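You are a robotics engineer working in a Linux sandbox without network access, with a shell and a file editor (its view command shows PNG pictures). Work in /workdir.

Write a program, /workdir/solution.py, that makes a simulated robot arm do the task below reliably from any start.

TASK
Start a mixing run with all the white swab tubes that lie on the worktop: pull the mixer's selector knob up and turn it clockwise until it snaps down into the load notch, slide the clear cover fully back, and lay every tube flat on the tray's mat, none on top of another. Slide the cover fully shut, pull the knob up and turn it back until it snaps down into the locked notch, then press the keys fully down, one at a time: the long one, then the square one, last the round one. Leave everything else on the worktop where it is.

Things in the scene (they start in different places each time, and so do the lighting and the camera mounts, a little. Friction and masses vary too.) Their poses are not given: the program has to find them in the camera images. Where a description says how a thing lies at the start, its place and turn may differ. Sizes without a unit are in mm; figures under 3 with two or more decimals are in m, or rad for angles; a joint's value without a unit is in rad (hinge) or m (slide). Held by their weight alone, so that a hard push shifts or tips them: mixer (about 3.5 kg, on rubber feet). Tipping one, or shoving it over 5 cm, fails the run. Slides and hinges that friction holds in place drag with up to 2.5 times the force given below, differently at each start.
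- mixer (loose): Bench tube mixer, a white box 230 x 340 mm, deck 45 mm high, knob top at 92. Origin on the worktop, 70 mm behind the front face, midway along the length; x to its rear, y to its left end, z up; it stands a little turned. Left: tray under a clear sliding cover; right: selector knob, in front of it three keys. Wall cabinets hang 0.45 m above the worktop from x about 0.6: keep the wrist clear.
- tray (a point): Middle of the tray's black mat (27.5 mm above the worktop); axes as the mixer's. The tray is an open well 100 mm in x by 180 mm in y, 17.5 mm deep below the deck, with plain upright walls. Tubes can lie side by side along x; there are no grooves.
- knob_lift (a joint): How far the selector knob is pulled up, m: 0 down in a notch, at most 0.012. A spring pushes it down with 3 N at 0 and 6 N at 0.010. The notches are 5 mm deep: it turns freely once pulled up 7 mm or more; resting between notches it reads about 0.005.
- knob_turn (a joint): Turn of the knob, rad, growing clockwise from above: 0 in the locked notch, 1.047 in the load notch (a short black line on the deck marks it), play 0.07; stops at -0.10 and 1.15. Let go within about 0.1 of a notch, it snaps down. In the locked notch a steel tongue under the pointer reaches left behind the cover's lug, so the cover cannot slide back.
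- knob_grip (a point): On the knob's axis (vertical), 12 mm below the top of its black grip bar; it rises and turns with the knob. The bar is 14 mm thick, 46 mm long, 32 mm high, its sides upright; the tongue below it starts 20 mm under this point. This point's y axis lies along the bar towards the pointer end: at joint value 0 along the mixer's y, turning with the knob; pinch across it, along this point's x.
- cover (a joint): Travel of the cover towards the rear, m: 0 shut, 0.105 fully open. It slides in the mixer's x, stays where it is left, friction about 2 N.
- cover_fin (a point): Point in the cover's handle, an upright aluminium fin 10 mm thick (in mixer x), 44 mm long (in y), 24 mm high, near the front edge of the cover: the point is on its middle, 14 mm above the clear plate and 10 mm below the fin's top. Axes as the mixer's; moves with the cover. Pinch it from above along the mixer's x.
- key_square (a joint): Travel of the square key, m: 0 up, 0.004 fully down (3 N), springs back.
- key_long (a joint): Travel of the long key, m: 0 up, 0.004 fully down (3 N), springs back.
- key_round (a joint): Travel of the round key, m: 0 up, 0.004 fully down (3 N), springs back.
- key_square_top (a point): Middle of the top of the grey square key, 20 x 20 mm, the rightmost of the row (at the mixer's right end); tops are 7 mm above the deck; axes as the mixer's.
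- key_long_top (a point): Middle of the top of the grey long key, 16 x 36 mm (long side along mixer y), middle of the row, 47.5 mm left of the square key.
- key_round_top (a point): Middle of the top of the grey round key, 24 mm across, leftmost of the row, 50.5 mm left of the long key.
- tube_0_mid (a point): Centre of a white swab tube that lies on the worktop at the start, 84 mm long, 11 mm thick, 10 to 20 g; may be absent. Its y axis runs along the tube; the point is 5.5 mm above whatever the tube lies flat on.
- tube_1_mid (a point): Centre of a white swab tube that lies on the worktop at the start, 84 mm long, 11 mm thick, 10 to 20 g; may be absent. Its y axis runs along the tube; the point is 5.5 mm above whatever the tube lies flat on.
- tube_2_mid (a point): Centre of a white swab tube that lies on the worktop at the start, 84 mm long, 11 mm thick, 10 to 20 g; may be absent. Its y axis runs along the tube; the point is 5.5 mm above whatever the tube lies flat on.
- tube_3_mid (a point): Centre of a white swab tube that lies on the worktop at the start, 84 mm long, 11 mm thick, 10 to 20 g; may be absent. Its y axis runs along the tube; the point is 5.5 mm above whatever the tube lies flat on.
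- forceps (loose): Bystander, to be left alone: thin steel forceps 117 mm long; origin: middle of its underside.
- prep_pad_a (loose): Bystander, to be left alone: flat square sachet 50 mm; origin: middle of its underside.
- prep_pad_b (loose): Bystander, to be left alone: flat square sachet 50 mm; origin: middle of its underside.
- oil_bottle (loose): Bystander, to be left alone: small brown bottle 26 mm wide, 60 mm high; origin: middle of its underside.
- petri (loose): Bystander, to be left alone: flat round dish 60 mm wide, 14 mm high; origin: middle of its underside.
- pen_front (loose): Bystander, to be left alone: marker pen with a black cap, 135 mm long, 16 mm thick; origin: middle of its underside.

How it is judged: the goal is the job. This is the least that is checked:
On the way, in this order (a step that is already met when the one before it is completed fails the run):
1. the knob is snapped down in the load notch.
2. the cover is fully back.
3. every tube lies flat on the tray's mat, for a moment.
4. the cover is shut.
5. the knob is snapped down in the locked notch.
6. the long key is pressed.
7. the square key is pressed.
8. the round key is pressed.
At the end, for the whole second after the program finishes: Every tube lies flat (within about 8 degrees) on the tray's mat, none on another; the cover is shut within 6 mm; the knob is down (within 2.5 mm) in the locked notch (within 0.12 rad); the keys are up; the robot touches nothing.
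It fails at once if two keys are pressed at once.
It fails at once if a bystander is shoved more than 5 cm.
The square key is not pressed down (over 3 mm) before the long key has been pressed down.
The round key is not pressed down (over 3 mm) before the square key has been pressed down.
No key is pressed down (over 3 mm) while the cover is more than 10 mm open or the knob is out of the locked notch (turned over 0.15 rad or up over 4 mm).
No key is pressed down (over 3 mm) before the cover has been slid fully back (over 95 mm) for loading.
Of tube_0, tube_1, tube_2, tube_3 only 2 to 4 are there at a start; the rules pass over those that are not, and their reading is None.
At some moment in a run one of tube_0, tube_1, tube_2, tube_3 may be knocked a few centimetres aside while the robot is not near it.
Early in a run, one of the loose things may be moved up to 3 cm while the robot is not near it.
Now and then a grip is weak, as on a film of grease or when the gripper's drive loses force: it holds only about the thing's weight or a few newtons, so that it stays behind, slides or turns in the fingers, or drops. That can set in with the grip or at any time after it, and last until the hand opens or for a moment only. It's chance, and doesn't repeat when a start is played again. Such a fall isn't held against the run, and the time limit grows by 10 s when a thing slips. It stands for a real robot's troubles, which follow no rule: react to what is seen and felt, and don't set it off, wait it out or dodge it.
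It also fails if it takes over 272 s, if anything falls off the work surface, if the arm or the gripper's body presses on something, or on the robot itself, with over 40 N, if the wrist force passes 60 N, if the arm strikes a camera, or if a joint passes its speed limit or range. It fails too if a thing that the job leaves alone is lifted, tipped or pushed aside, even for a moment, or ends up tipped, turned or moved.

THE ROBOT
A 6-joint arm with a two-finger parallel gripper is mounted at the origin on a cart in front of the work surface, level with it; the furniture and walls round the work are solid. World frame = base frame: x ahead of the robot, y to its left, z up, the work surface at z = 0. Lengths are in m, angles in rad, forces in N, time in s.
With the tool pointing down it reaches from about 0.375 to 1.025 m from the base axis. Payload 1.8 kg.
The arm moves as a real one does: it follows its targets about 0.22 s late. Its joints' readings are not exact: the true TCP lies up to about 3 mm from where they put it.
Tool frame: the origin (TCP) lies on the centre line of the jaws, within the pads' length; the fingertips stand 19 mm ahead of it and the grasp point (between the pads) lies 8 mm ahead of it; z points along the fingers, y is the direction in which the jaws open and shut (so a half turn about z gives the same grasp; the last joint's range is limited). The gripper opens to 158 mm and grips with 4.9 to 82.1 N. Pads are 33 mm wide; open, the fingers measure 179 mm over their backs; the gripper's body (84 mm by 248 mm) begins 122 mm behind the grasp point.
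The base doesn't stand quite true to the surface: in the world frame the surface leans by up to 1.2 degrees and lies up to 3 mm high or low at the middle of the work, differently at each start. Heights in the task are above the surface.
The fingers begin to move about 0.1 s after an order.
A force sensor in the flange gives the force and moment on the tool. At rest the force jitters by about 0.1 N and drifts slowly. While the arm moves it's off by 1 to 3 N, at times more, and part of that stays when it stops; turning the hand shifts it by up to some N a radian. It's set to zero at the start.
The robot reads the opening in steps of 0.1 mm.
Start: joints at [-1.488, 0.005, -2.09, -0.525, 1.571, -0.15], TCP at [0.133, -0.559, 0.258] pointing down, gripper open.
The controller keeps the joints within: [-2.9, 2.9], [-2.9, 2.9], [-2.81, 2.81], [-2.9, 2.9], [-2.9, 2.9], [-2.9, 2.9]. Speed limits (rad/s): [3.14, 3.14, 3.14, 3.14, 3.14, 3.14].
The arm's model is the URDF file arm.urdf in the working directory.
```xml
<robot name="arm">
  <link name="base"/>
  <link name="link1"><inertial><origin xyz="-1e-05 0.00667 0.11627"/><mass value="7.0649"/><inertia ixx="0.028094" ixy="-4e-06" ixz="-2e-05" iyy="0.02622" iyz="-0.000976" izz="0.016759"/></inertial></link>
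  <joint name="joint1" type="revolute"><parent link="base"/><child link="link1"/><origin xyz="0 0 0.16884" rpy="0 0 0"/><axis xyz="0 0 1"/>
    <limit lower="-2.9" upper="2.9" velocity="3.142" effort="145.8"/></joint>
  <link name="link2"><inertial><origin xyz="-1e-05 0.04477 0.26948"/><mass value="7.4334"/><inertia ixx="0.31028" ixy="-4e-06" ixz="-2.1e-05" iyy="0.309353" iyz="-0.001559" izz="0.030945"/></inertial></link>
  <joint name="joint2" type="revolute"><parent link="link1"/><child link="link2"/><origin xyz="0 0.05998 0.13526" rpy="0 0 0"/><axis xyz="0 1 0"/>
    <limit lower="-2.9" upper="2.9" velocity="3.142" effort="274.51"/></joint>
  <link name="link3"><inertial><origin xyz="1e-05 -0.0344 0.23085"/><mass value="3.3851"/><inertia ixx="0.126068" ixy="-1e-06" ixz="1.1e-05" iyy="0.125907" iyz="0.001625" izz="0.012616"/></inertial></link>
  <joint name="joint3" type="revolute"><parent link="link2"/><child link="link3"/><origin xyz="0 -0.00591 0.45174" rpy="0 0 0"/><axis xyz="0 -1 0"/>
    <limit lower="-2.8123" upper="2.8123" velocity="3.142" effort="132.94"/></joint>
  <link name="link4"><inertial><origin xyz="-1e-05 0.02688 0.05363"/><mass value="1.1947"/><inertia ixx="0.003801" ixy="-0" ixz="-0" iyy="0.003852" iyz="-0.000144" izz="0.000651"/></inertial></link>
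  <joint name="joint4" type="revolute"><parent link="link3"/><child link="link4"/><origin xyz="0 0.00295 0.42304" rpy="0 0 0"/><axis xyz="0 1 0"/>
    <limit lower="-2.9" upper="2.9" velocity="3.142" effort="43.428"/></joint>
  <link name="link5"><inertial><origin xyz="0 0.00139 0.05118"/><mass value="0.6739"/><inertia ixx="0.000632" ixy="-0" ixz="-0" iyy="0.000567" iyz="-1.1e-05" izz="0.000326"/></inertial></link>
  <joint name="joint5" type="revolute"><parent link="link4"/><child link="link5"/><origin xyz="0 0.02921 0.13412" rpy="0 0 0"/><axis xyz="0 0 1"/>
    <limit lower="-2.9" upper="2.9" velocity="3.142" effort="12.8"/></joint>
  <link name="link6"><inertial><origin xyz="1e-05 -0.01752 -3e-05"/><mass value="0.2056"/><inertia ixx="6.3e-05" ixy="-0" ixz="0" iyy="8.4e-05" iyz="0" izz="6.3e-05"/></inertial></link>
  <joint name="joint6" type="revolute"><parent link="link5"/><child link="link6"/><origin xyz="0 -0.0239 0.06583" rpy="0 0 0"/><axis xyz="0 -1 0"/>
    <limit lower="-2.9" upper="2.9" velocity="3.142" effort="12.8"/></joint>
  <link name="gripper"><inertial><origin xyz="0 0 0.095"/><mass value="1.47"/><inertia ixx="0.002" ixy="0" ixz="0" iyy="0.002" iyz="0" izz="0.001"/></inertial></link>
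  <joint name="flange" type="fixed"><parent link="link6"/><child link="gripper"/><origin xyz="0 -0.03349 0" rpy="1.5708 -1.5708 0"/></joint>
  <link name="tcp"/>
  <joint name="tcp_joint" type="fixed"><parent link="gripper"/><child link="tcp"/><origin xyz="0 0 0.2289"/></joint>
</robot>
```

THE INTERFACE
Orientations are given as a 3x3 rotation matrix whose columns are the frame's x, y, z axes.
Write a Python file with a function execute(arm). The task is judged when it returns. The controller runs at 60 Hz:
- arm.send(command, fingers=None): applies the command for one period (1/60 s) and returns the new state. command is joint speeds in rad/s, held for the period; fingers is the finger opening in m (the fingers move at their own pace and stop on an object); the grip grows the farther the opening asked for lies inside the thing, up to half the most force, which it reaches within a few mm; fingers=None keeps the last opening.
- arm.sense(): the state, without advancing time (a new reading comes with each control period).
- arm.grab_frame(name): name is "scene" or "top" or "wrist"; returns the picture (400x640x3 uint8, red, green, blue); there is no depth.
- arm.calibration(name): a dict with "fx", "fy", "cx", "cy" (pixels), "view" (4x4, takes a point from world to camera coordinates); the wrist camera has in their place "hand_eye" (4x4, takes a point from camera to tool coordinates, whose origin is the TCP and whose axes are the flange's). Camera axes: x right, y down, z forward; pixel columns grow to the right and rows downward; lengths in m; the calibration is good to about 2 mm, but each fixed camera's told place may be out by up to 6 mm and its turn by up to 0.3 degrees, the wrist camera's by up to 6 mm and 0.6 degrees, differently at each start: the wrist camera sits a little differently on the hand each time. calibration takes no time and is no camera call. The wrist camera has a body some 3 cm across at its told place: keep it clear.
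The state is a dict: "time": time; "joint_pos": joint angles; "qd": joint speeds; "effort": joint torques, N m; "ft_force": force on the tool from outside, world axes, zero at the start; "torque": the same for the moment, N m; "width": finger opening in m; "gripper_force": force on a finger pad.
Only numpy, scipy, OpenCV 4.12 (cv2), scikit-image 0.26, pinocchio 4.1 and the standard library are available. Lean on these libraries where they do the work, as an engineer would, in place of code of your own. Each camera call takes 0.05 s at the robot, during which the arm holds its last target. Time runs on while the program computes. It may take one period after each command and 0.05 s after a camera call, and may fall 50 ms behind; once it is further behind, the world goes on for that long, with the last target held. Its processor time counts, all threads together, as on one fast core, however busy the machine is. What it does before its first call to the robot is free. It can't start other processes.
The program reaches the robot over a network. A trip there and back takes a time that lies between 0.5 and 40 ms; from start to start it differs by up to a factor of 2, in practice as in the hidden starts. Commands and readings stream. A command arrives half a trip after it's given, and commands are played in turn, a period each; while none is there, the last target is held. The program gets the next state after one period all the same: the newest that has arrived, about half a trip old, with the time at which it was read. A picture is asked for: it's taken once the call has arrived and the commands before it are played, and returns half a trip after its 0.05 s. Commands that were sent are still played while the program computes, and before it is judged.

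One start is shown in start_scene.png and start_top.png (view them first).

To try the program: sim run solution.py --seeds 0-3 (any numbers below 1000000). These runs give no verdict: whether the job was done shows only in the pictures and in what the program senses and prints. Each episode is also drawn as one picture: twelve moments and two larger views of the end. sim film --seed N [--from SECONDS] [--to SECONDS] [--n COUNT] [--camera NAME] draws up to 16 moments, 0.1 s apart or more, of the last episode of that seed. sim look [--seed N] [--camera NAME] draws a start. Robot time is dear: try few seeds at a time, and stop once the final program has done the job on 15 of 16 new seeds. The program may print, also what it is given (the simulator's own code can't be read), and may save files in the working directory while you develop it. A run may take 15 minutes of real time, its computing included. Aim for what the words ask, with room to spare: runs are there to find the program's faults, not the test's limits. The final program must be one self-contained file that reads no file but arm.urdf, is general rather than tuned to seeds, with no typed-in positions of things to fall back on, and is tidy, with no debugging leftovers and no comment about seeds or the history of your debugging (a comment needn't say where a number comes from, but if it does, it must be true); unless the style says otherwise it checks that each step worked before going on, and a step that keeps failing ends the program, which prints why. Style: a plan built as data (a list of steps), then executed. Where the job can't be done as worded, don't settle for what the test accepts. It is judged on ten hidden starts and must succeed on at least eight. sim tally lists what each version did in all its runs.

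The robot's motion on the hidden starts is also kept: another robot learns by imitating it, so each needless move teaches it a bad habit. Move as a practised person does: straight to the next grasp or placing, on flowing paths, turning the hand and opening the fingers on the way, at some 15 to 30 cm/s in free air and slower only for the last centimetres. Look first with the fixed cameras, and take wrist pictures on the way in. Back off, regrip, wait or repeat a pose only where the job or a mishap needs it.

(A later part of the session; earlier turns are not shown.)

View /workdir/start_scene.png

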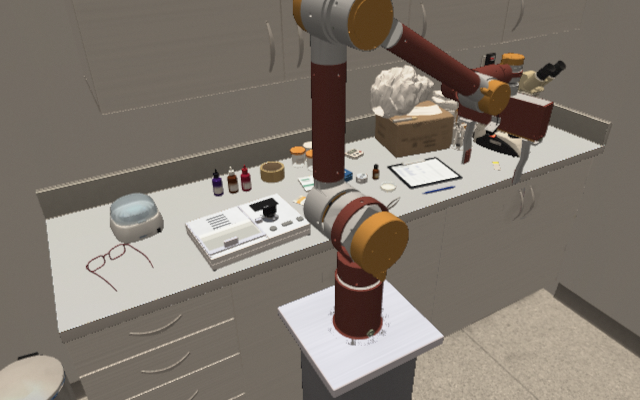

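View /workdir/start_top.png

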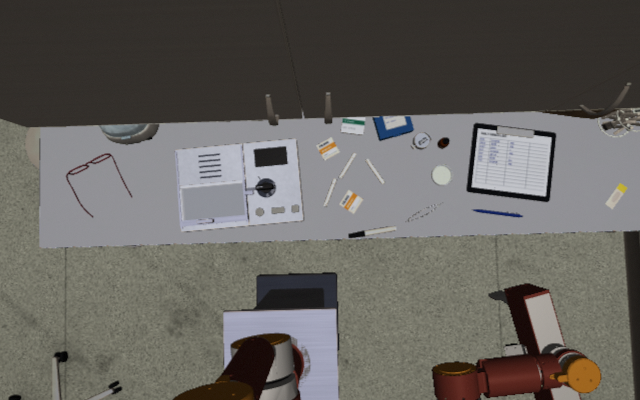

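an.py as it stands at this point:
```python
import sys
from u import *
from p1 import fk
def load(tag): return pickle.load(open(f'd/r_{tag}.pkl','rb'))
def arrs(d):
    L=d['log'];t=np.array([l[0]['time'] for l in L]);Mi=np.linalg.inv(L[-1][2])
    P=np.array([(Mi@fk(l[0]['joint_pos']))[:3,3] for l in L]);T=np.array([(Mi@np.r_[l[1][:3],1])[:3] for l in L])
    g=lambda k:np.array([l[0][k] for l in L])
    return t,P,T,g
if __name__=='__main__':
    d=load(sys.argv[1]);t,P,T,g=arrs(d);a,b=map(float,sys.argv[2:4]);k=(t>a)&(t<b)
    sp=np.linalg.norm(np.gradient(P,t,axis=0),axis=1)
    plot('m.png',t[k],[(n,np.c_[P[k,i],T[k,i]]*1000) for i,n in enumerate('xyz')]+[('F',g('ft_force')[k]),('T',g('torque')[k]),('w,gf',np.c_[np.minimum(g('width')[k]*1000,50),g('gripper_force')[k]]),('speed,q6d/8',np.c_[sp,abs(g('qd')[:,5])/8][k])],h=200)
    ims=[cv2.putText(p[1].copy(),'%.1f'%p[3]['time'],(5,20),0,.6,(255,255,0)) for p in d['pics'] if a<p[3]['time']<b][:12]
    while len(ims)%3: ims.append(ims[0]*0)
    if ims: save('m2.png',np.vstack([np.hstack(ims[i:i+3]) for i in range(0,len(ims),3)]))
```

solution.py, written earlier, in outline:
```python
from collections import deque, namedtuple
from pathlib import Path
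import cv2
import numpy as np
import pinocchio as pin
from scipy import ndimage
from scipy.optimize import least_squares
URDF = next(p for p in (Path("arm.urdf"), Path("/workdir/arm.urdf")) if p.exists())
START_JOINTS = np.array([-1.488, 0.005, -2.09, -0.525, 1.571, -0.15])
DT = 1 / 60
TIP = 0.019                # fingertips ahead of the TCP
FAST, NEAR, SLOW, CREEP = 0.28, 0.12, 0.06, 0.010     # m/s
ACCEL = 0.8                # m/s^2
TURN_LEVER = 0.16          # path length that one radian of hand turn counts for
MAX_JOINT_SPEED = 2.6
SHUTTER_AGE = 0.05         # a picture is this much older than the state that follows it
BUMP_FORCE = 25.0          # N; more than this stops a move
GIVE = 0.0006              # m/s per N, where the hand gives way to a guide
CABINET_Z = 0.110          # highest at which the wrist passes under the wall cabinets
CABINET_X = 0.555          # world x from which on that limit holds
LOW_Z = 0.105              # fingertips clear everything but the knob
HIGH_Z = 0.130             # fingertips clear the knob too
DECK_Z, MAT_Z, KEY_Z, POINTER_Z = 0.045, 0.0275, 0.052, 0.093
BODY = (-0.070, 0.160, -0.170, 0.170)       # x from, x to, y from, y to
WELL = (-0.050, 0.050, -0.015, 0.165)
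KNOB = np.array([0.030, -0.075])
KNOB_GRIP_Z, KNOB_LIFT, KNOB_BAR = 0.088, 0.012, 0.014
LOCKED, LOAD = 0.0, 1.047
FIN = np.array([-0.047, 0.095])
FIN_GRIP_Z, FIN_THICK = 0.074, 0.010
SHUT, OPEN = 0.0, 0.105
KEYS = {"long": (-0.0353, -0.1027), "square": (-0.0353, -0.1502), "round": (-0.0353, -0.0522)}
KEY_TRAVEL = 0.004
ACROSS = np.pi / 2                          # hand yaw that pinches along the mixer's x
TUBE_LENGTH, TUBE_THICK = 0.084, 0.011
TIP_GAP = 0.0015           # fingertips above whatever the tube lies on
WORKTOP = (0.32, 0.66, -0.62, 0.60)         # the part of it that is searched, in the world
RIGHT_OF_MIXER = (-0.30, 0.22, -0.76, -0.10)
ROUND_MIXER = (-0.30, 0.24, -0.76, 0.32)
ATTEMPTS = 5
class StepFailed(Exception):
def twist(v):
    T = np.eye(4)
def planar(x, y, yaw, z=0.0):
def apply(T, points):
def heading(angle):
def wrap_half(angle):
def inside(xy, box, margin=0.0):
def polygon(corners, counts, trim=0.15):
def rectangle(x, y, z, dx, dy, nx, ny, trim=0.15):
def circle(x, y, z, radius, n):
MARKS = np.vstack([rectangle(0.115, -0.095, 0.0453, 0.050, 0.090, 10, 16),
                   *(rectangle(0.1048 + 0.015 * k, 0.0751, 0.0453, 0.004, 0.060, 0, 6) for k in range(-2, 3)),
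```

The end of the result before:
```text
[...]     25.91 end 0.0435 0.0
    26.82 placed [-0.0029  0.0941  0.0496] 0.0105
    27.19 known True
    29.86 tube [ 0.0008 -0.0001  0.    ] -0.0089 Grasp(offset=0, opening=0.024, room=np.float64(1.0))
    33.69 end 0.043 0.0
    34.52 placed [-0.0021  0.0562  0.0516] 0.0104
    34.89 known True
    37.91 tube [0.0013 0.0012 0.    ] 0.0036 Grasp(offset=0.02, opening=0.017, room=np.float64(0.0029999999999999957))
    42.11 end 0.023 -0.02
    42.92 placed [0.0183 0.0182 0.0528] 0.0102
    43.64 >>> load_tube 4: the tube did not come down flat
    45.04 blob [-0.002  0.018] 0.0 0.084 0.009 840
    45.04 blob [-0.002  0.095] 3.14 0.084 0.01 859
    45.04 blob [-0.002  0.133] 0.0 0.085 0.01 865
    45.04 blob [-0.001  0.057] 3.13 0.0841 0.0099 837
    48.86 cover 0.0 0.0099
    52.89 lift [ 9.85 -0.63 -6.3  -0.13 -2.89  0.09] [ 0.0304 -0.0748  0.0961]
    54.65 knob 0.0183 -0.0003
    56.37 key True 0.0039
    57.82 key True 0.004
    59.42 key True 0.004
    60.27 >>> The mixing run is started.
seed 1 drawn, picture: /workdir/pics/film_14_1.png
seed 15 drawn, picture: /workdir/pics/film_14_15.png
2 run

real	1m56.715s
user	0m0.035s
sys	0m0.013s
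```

```bash
cd /workdir; python - <<'E'
from an import *
for tag in (12483,11839):
    d=load(tag)
    for t,a in d['msgs']:
        if a[0] in('study',): print(round(t,1),*a)
    t,P,T,g=arrs(d);F=g('ft_force');n=np.linalg.norm(F-np.median(F,0)*[0,0,0],axis=1);print('peak',t[n.argmax()],F[n.argmax()])
    last=None
    for l in d['log'][::120]: print(round(l[0]['time']),(l[2][:3,3]*1000).round(1),(l[2][:2,2]*1000).round(1),end=' | ')
    print()
E
python an.py 12483 36.5 49; cp m.png m3.png; cp m2.png m4.png; python an.py 11839 37.5 44
```

View /workdir/m3.png

View /workdir/m4.png

View /workdir/m.png

```text
Traceback (most recent call last):
  File "<stdin>", line 3, in <module>
  File "/workdir/an.py", line 4, in load
    def load(tag): return pickle.load(open(f'd/r_{tag}.pkl','rb'))
                          ~~~~~~~~~~~^^^^^^^^^^^^^^^^^^^^^^^^^^^^^
ModuleNotFoundError: No module named 'program'
Traceback (most recent call last):
  File "/workdir/an.py", line 11, in <module>
    d=load(sys.argv[1]);t,P,T,g=arrs(d);a,b=map(float,sys.argv[2:4]);k=(t>a)&(t<b)
  File "/workdir/an.py", line 4, in load
    def load(tag): return pickle.load(open(f'd/r_{tag}.pkl','rb'))
                          ~~~~~~~~~~~^^^^^^^^^^^^^^^^^^^^^^^^^^^^^
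ModuleNotFoundError: No module named 'program'
Traceback (most recent call last):
  File "/workdir/an.py", line 11, in <module>
    d=load(sys.argv[1]);t,P,T,g=arrs(d);a,b=map(float,sys.argv[2:4]);k=(t>a)&(t<b)
  File "/workdir/an.py", line 4, in load
    def load(tag): return pickle.load(open(f'd/r_{tag}.pkl','rb'))
                          ~~~~~~~~~~~^^^^^^^^^^^^^^^^^^^^^^^^^^^^^
ModuleNotFoundError: No module named 'program'
```

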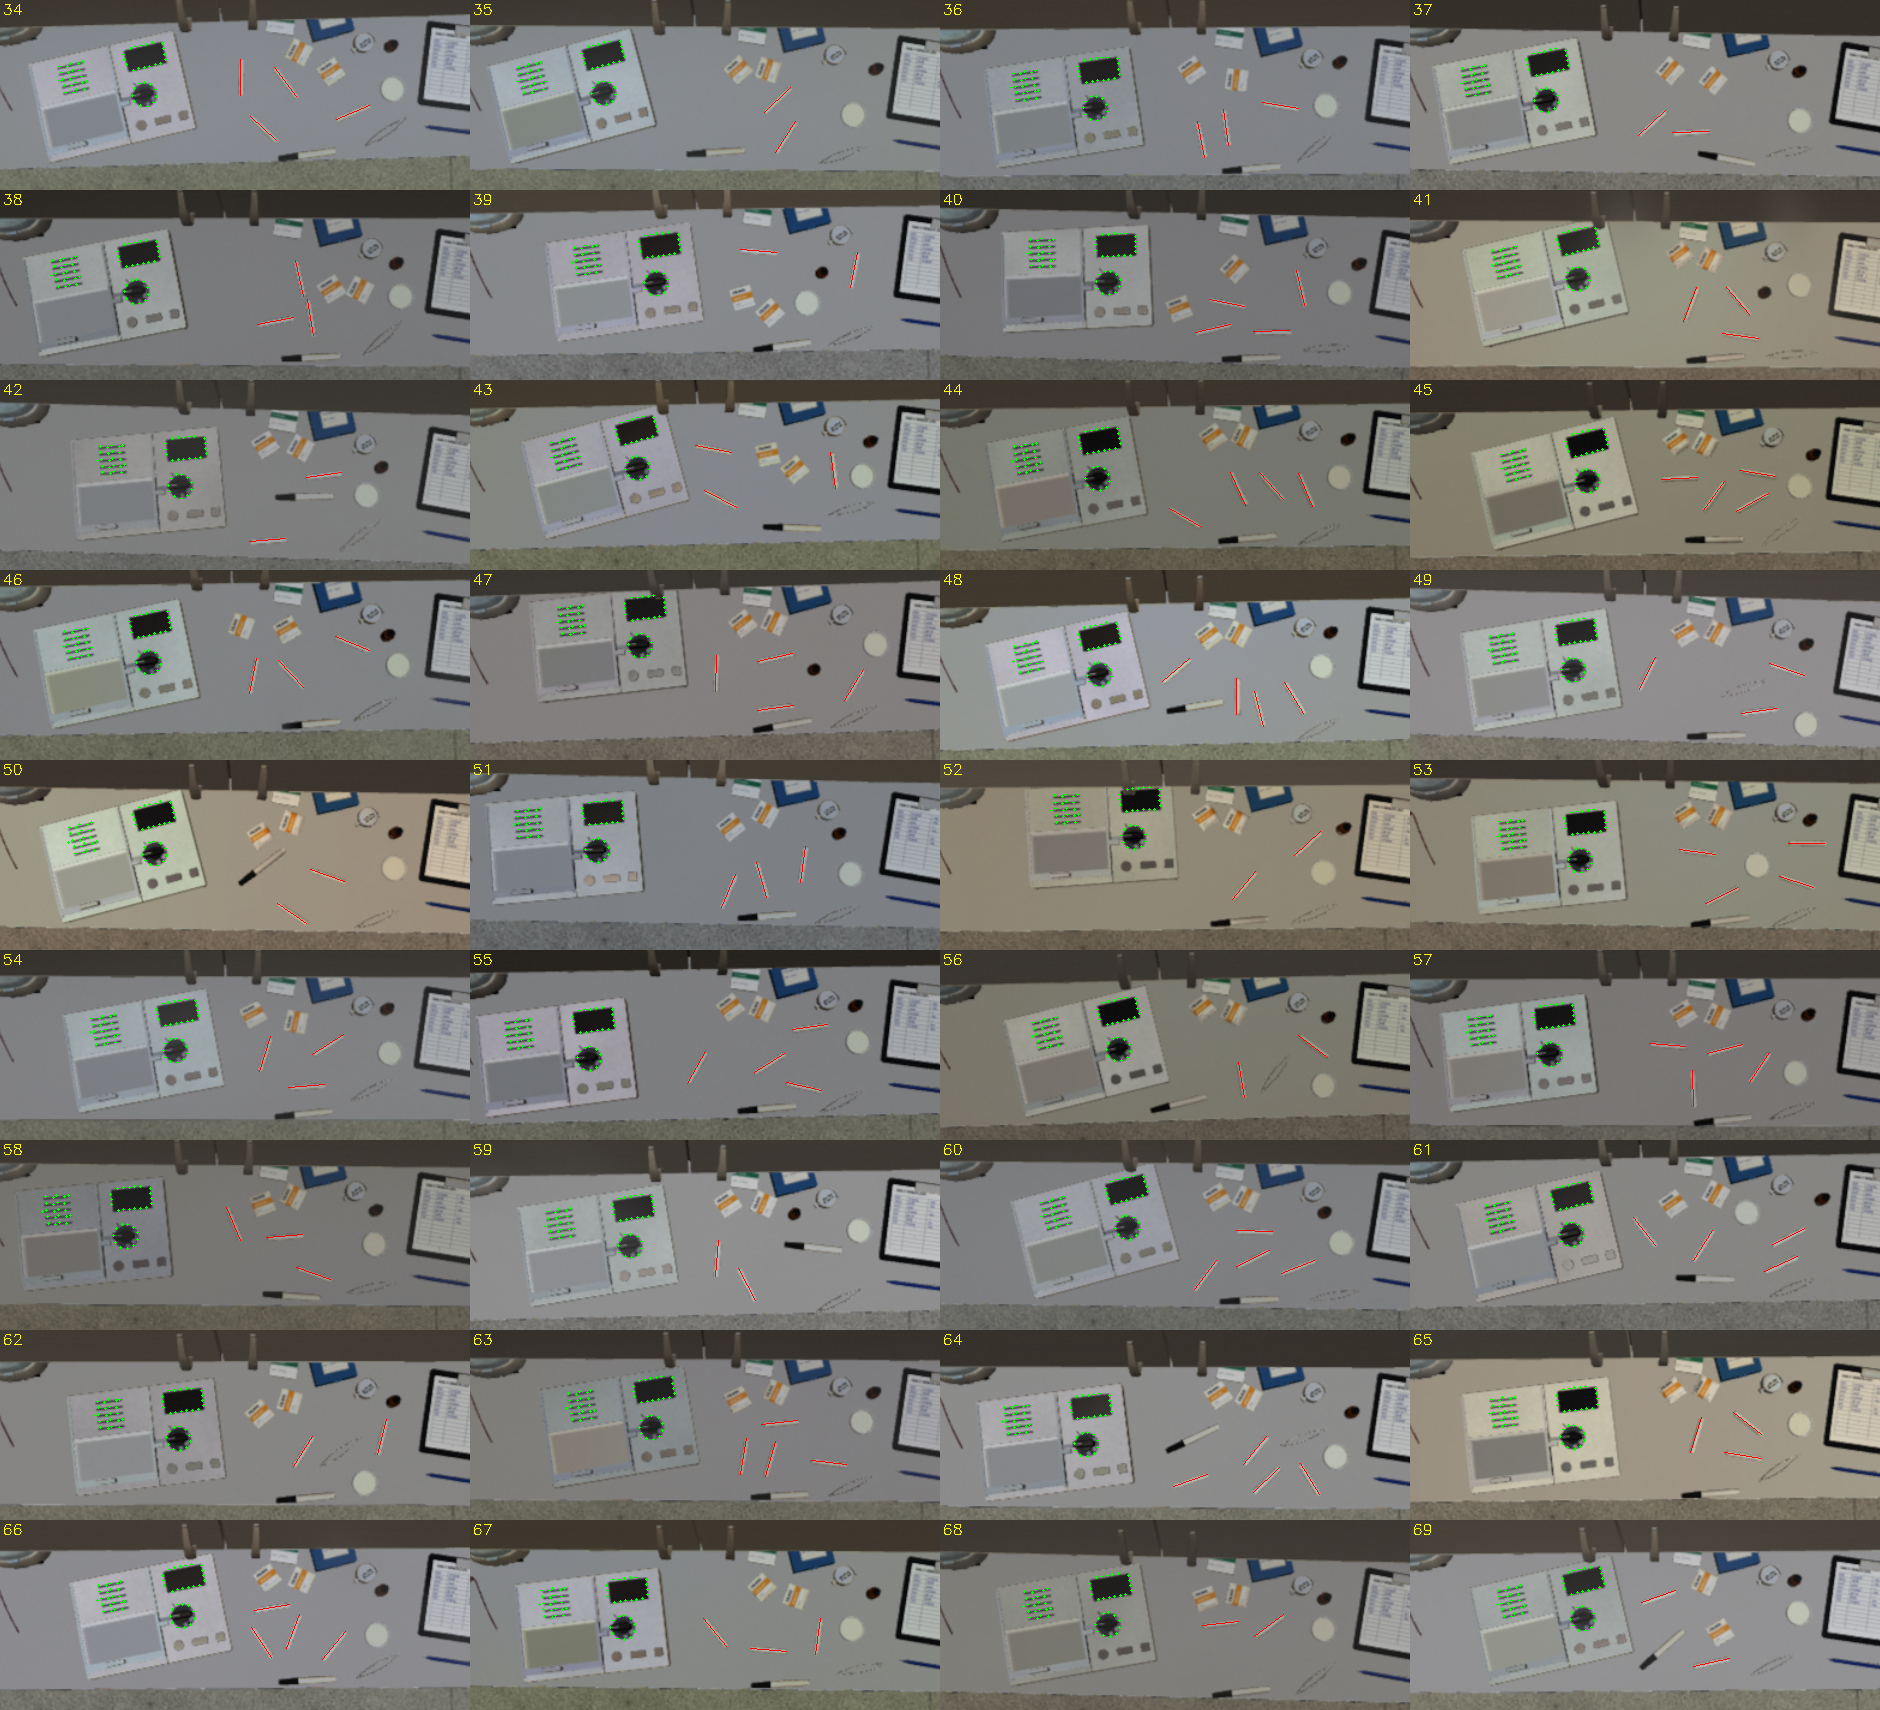

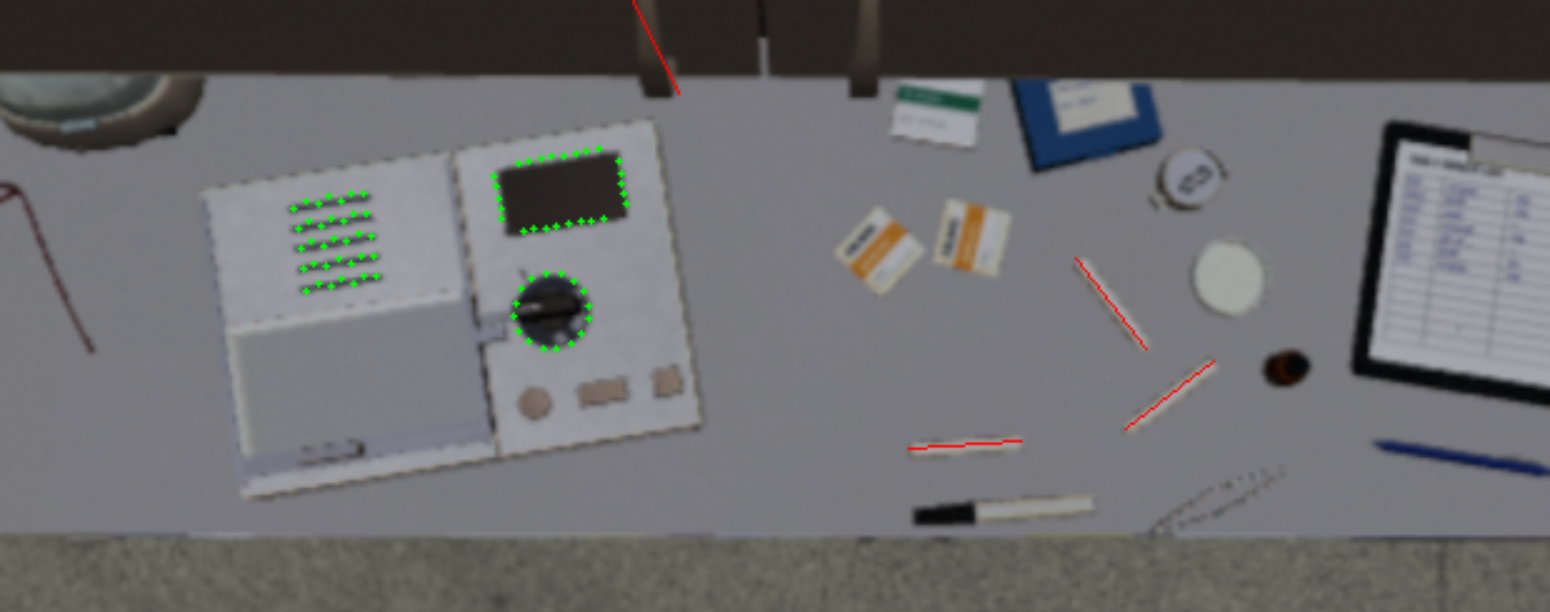

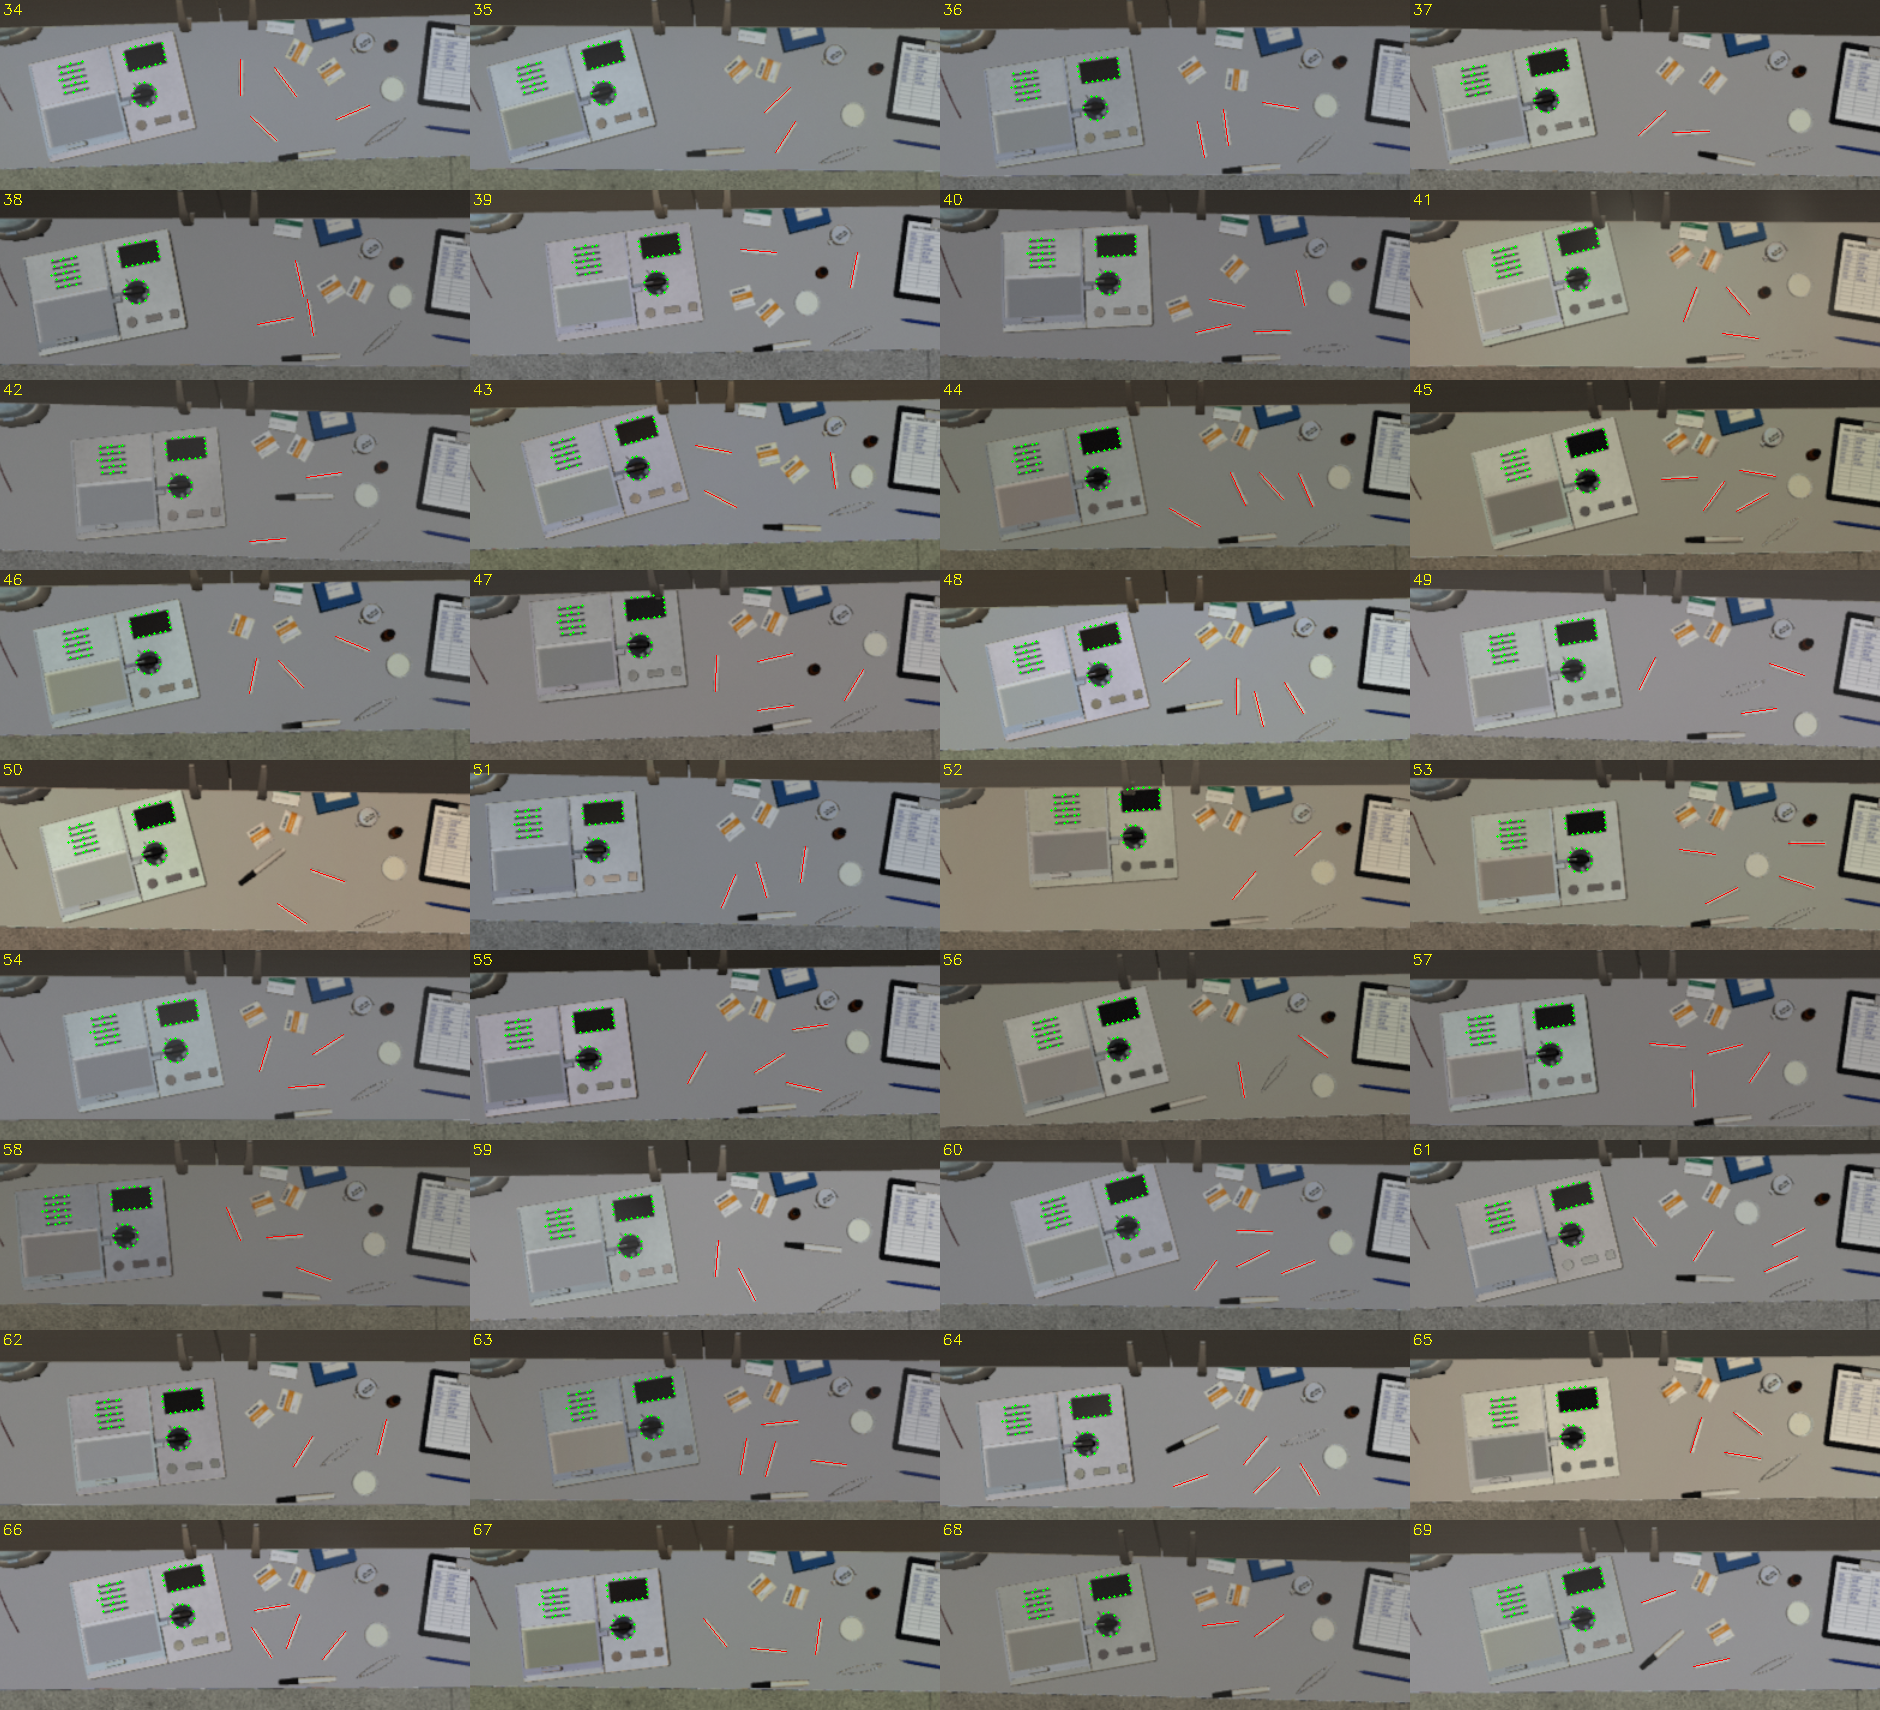

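```bash
cd /workdir; sed -i 's/^def load/import solution; sys.modules["program"]=solution\ndef load/' an.py; python - <<'E'
from an import *
for tag in (12483,11839):
    d=load(tag)
    for t,a in d['msgs']:
        if a[0] in('study',): print(round(t,1),*a)
    t,P,T,g=arrs(d);F=g('ft_force');n=np.linalg.norm(F,axis=1);print('peak',t[n.argmax()],F[n.argmax()])
    for l in d['log'][::240]: print(round(l[0]['time']),(l[2][:3,3]*1000).round(1),(l[2][:2,2]*1000).round(1),end=' | ')
    print()
E
python an.py 12483 36.5 49 && cp m.png m3.png && cp m2.png m4.png; python an.py 11839 37.5 44
```

```text
8.4 study 156 [ 0.   0.   0.  -1.3  0.8  0.  -1.1  0.6  1.8  4.9 14.2 -0.5]
20.9 study 119 [ 0.  -0.   0.  -1.7  1.7 -0.5 -0.7  0.2 -0.1  0.1  1.1  1.1]
29.5 study 146 [-0.   0.   0.1  0.6 -0.8  0.1 -0.9  0.2 -0.1 -1.5 -0.1  0.6]
38.4 study 168 [-0.   0.   0.   0.4 -0.7  0.1 -0.6 -0.  -0.3 -4.5 -4.  -0.1]
47.5 study 169 [ 0.  -0.  -0.  -0.2  0.1  0.1 -0.5 -0.1 -0.   1.2 -2.1 -0.2]
48.8 study 121 [ -0.   -0.   -0.   -0.6   1.9   0.    0.7  -0.1  -1.    1.2 -13.4   0.4]
58.4 study 126 [ 0.   0.1  0.1 -0.4 -4.2  0.3 -0.7 -0.4 -0.3 -0.2  4.6 -0.4]
peak 62.9417 [-20.0914   5.9603  25.7494]
1 [469.8 200.3   0. ] [0. 0.] | 5 [474.2 192.2  -2.8] [12.6  3.2] | 9 [473.  192.5  -1. ] [27.6  2.1] | 13 [473.  192.5  -1. ] [27.6  2.1] | 17 [473.  192.7  -0.9] [27.2 -0. ] | 21 [472.3 192.7  -1. ] [28.3  0.1] | 25 [472.3 192.7  -1. ] [28.3  0.1] | 29 [473.4 192.8  -1.1] [28.3  0.1] | 33 [472.5 192.7  -1.2] [27.8  1.5] | 37 [473.3 192.8  -1.2] [27.8  1.5] | 42 [472.7 192.7  -1.4] [22.7  4.7] | 46 [472.7 192.7  -1.4] [22.7  4.7] | 50 [473.5 192.7  -2.4] [ 8.4 -1.6] | 54 [473.5 192.7  -2.4] [ 8.4 -1.6] | 58 [473.5 192.7  -2.4] [ 8.4 -1.6] | 62 [472.9 192.1  -2.7] [12.8 -0.2] | 
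8.0 study 153 [ 0.   0.   0.  -1.2  0.7 -0.  -1.2  0.4  2.3  4.9 11.3 -1.6]
19.9 study 117 [-0.  -0.  -0.2 -8.4  1.1 -0.1  0.4 -0.9 -0.4 -4.4 -5.5  2.6]
27.2 study 145 [-0.  -0.   0.1  0.8  0.3  0.1 -0.8 -0.7  1.  -1.5 10.4 -1.3]
34.9 study 166 [-0.   0.   0.   0.  -0.9  0.1 -0.7 -0.8 -0.4 -2.6 -1.8 -0.1]
45.0 study 112 [-0.  -0.  -0.1 -0.1  1.1 -0.2 -0.8 -0.8 -0.4 -0.8 -3.2  1.5]
54.6 study 125 [ 0.1  0.  -0.3  8.   3.7  0.1  0.8  0.1  0.3  8.2 -4.3 -0.1]
peak 42.9583 [-26.6824  -2.1905  37.6296]
0 [567.6  79.4   0. ] [0. 0.] | 5 [567.   75.3  -2.6] [-1.7 -8.5] | 9 [565.7  75.6  -0.3] [  9.9 -12.6] | 13 [565.7  75.6  -0.3] [  9.9 -12.6] | 17 [566.1  75.9  -0.5] [  4.8 -16.2] | 21 [566.   75.9  -0.9] [ -0.9 -12.2] | 25 [566.   75.9  -0.9] [ -0.9 -12.2] | 29 [565.5  75.8   0.1] [  9.3 -10. ] | 33 [565.5  75.8   0.1] [  9.3 -10. ] | 37 [565.5  75.6  -0.3] [ 7.3 -7.5] | 41 [565.5  75.6  -0.3] [ 7.3 -7.5] | 46 [565.9  75.4  -0.7] [ 4.1 -6.9] | 50 [565.9  75.4  -0.7] [ 4.1 -6.9] | 54 [565.9  75.4  -0.7] [ 4.1 -6.9] | 58 [566.7  75.6  -0.4] [  0.4 -15.4] |
```

View /workdir/m3.png

View /workdir/m4.png

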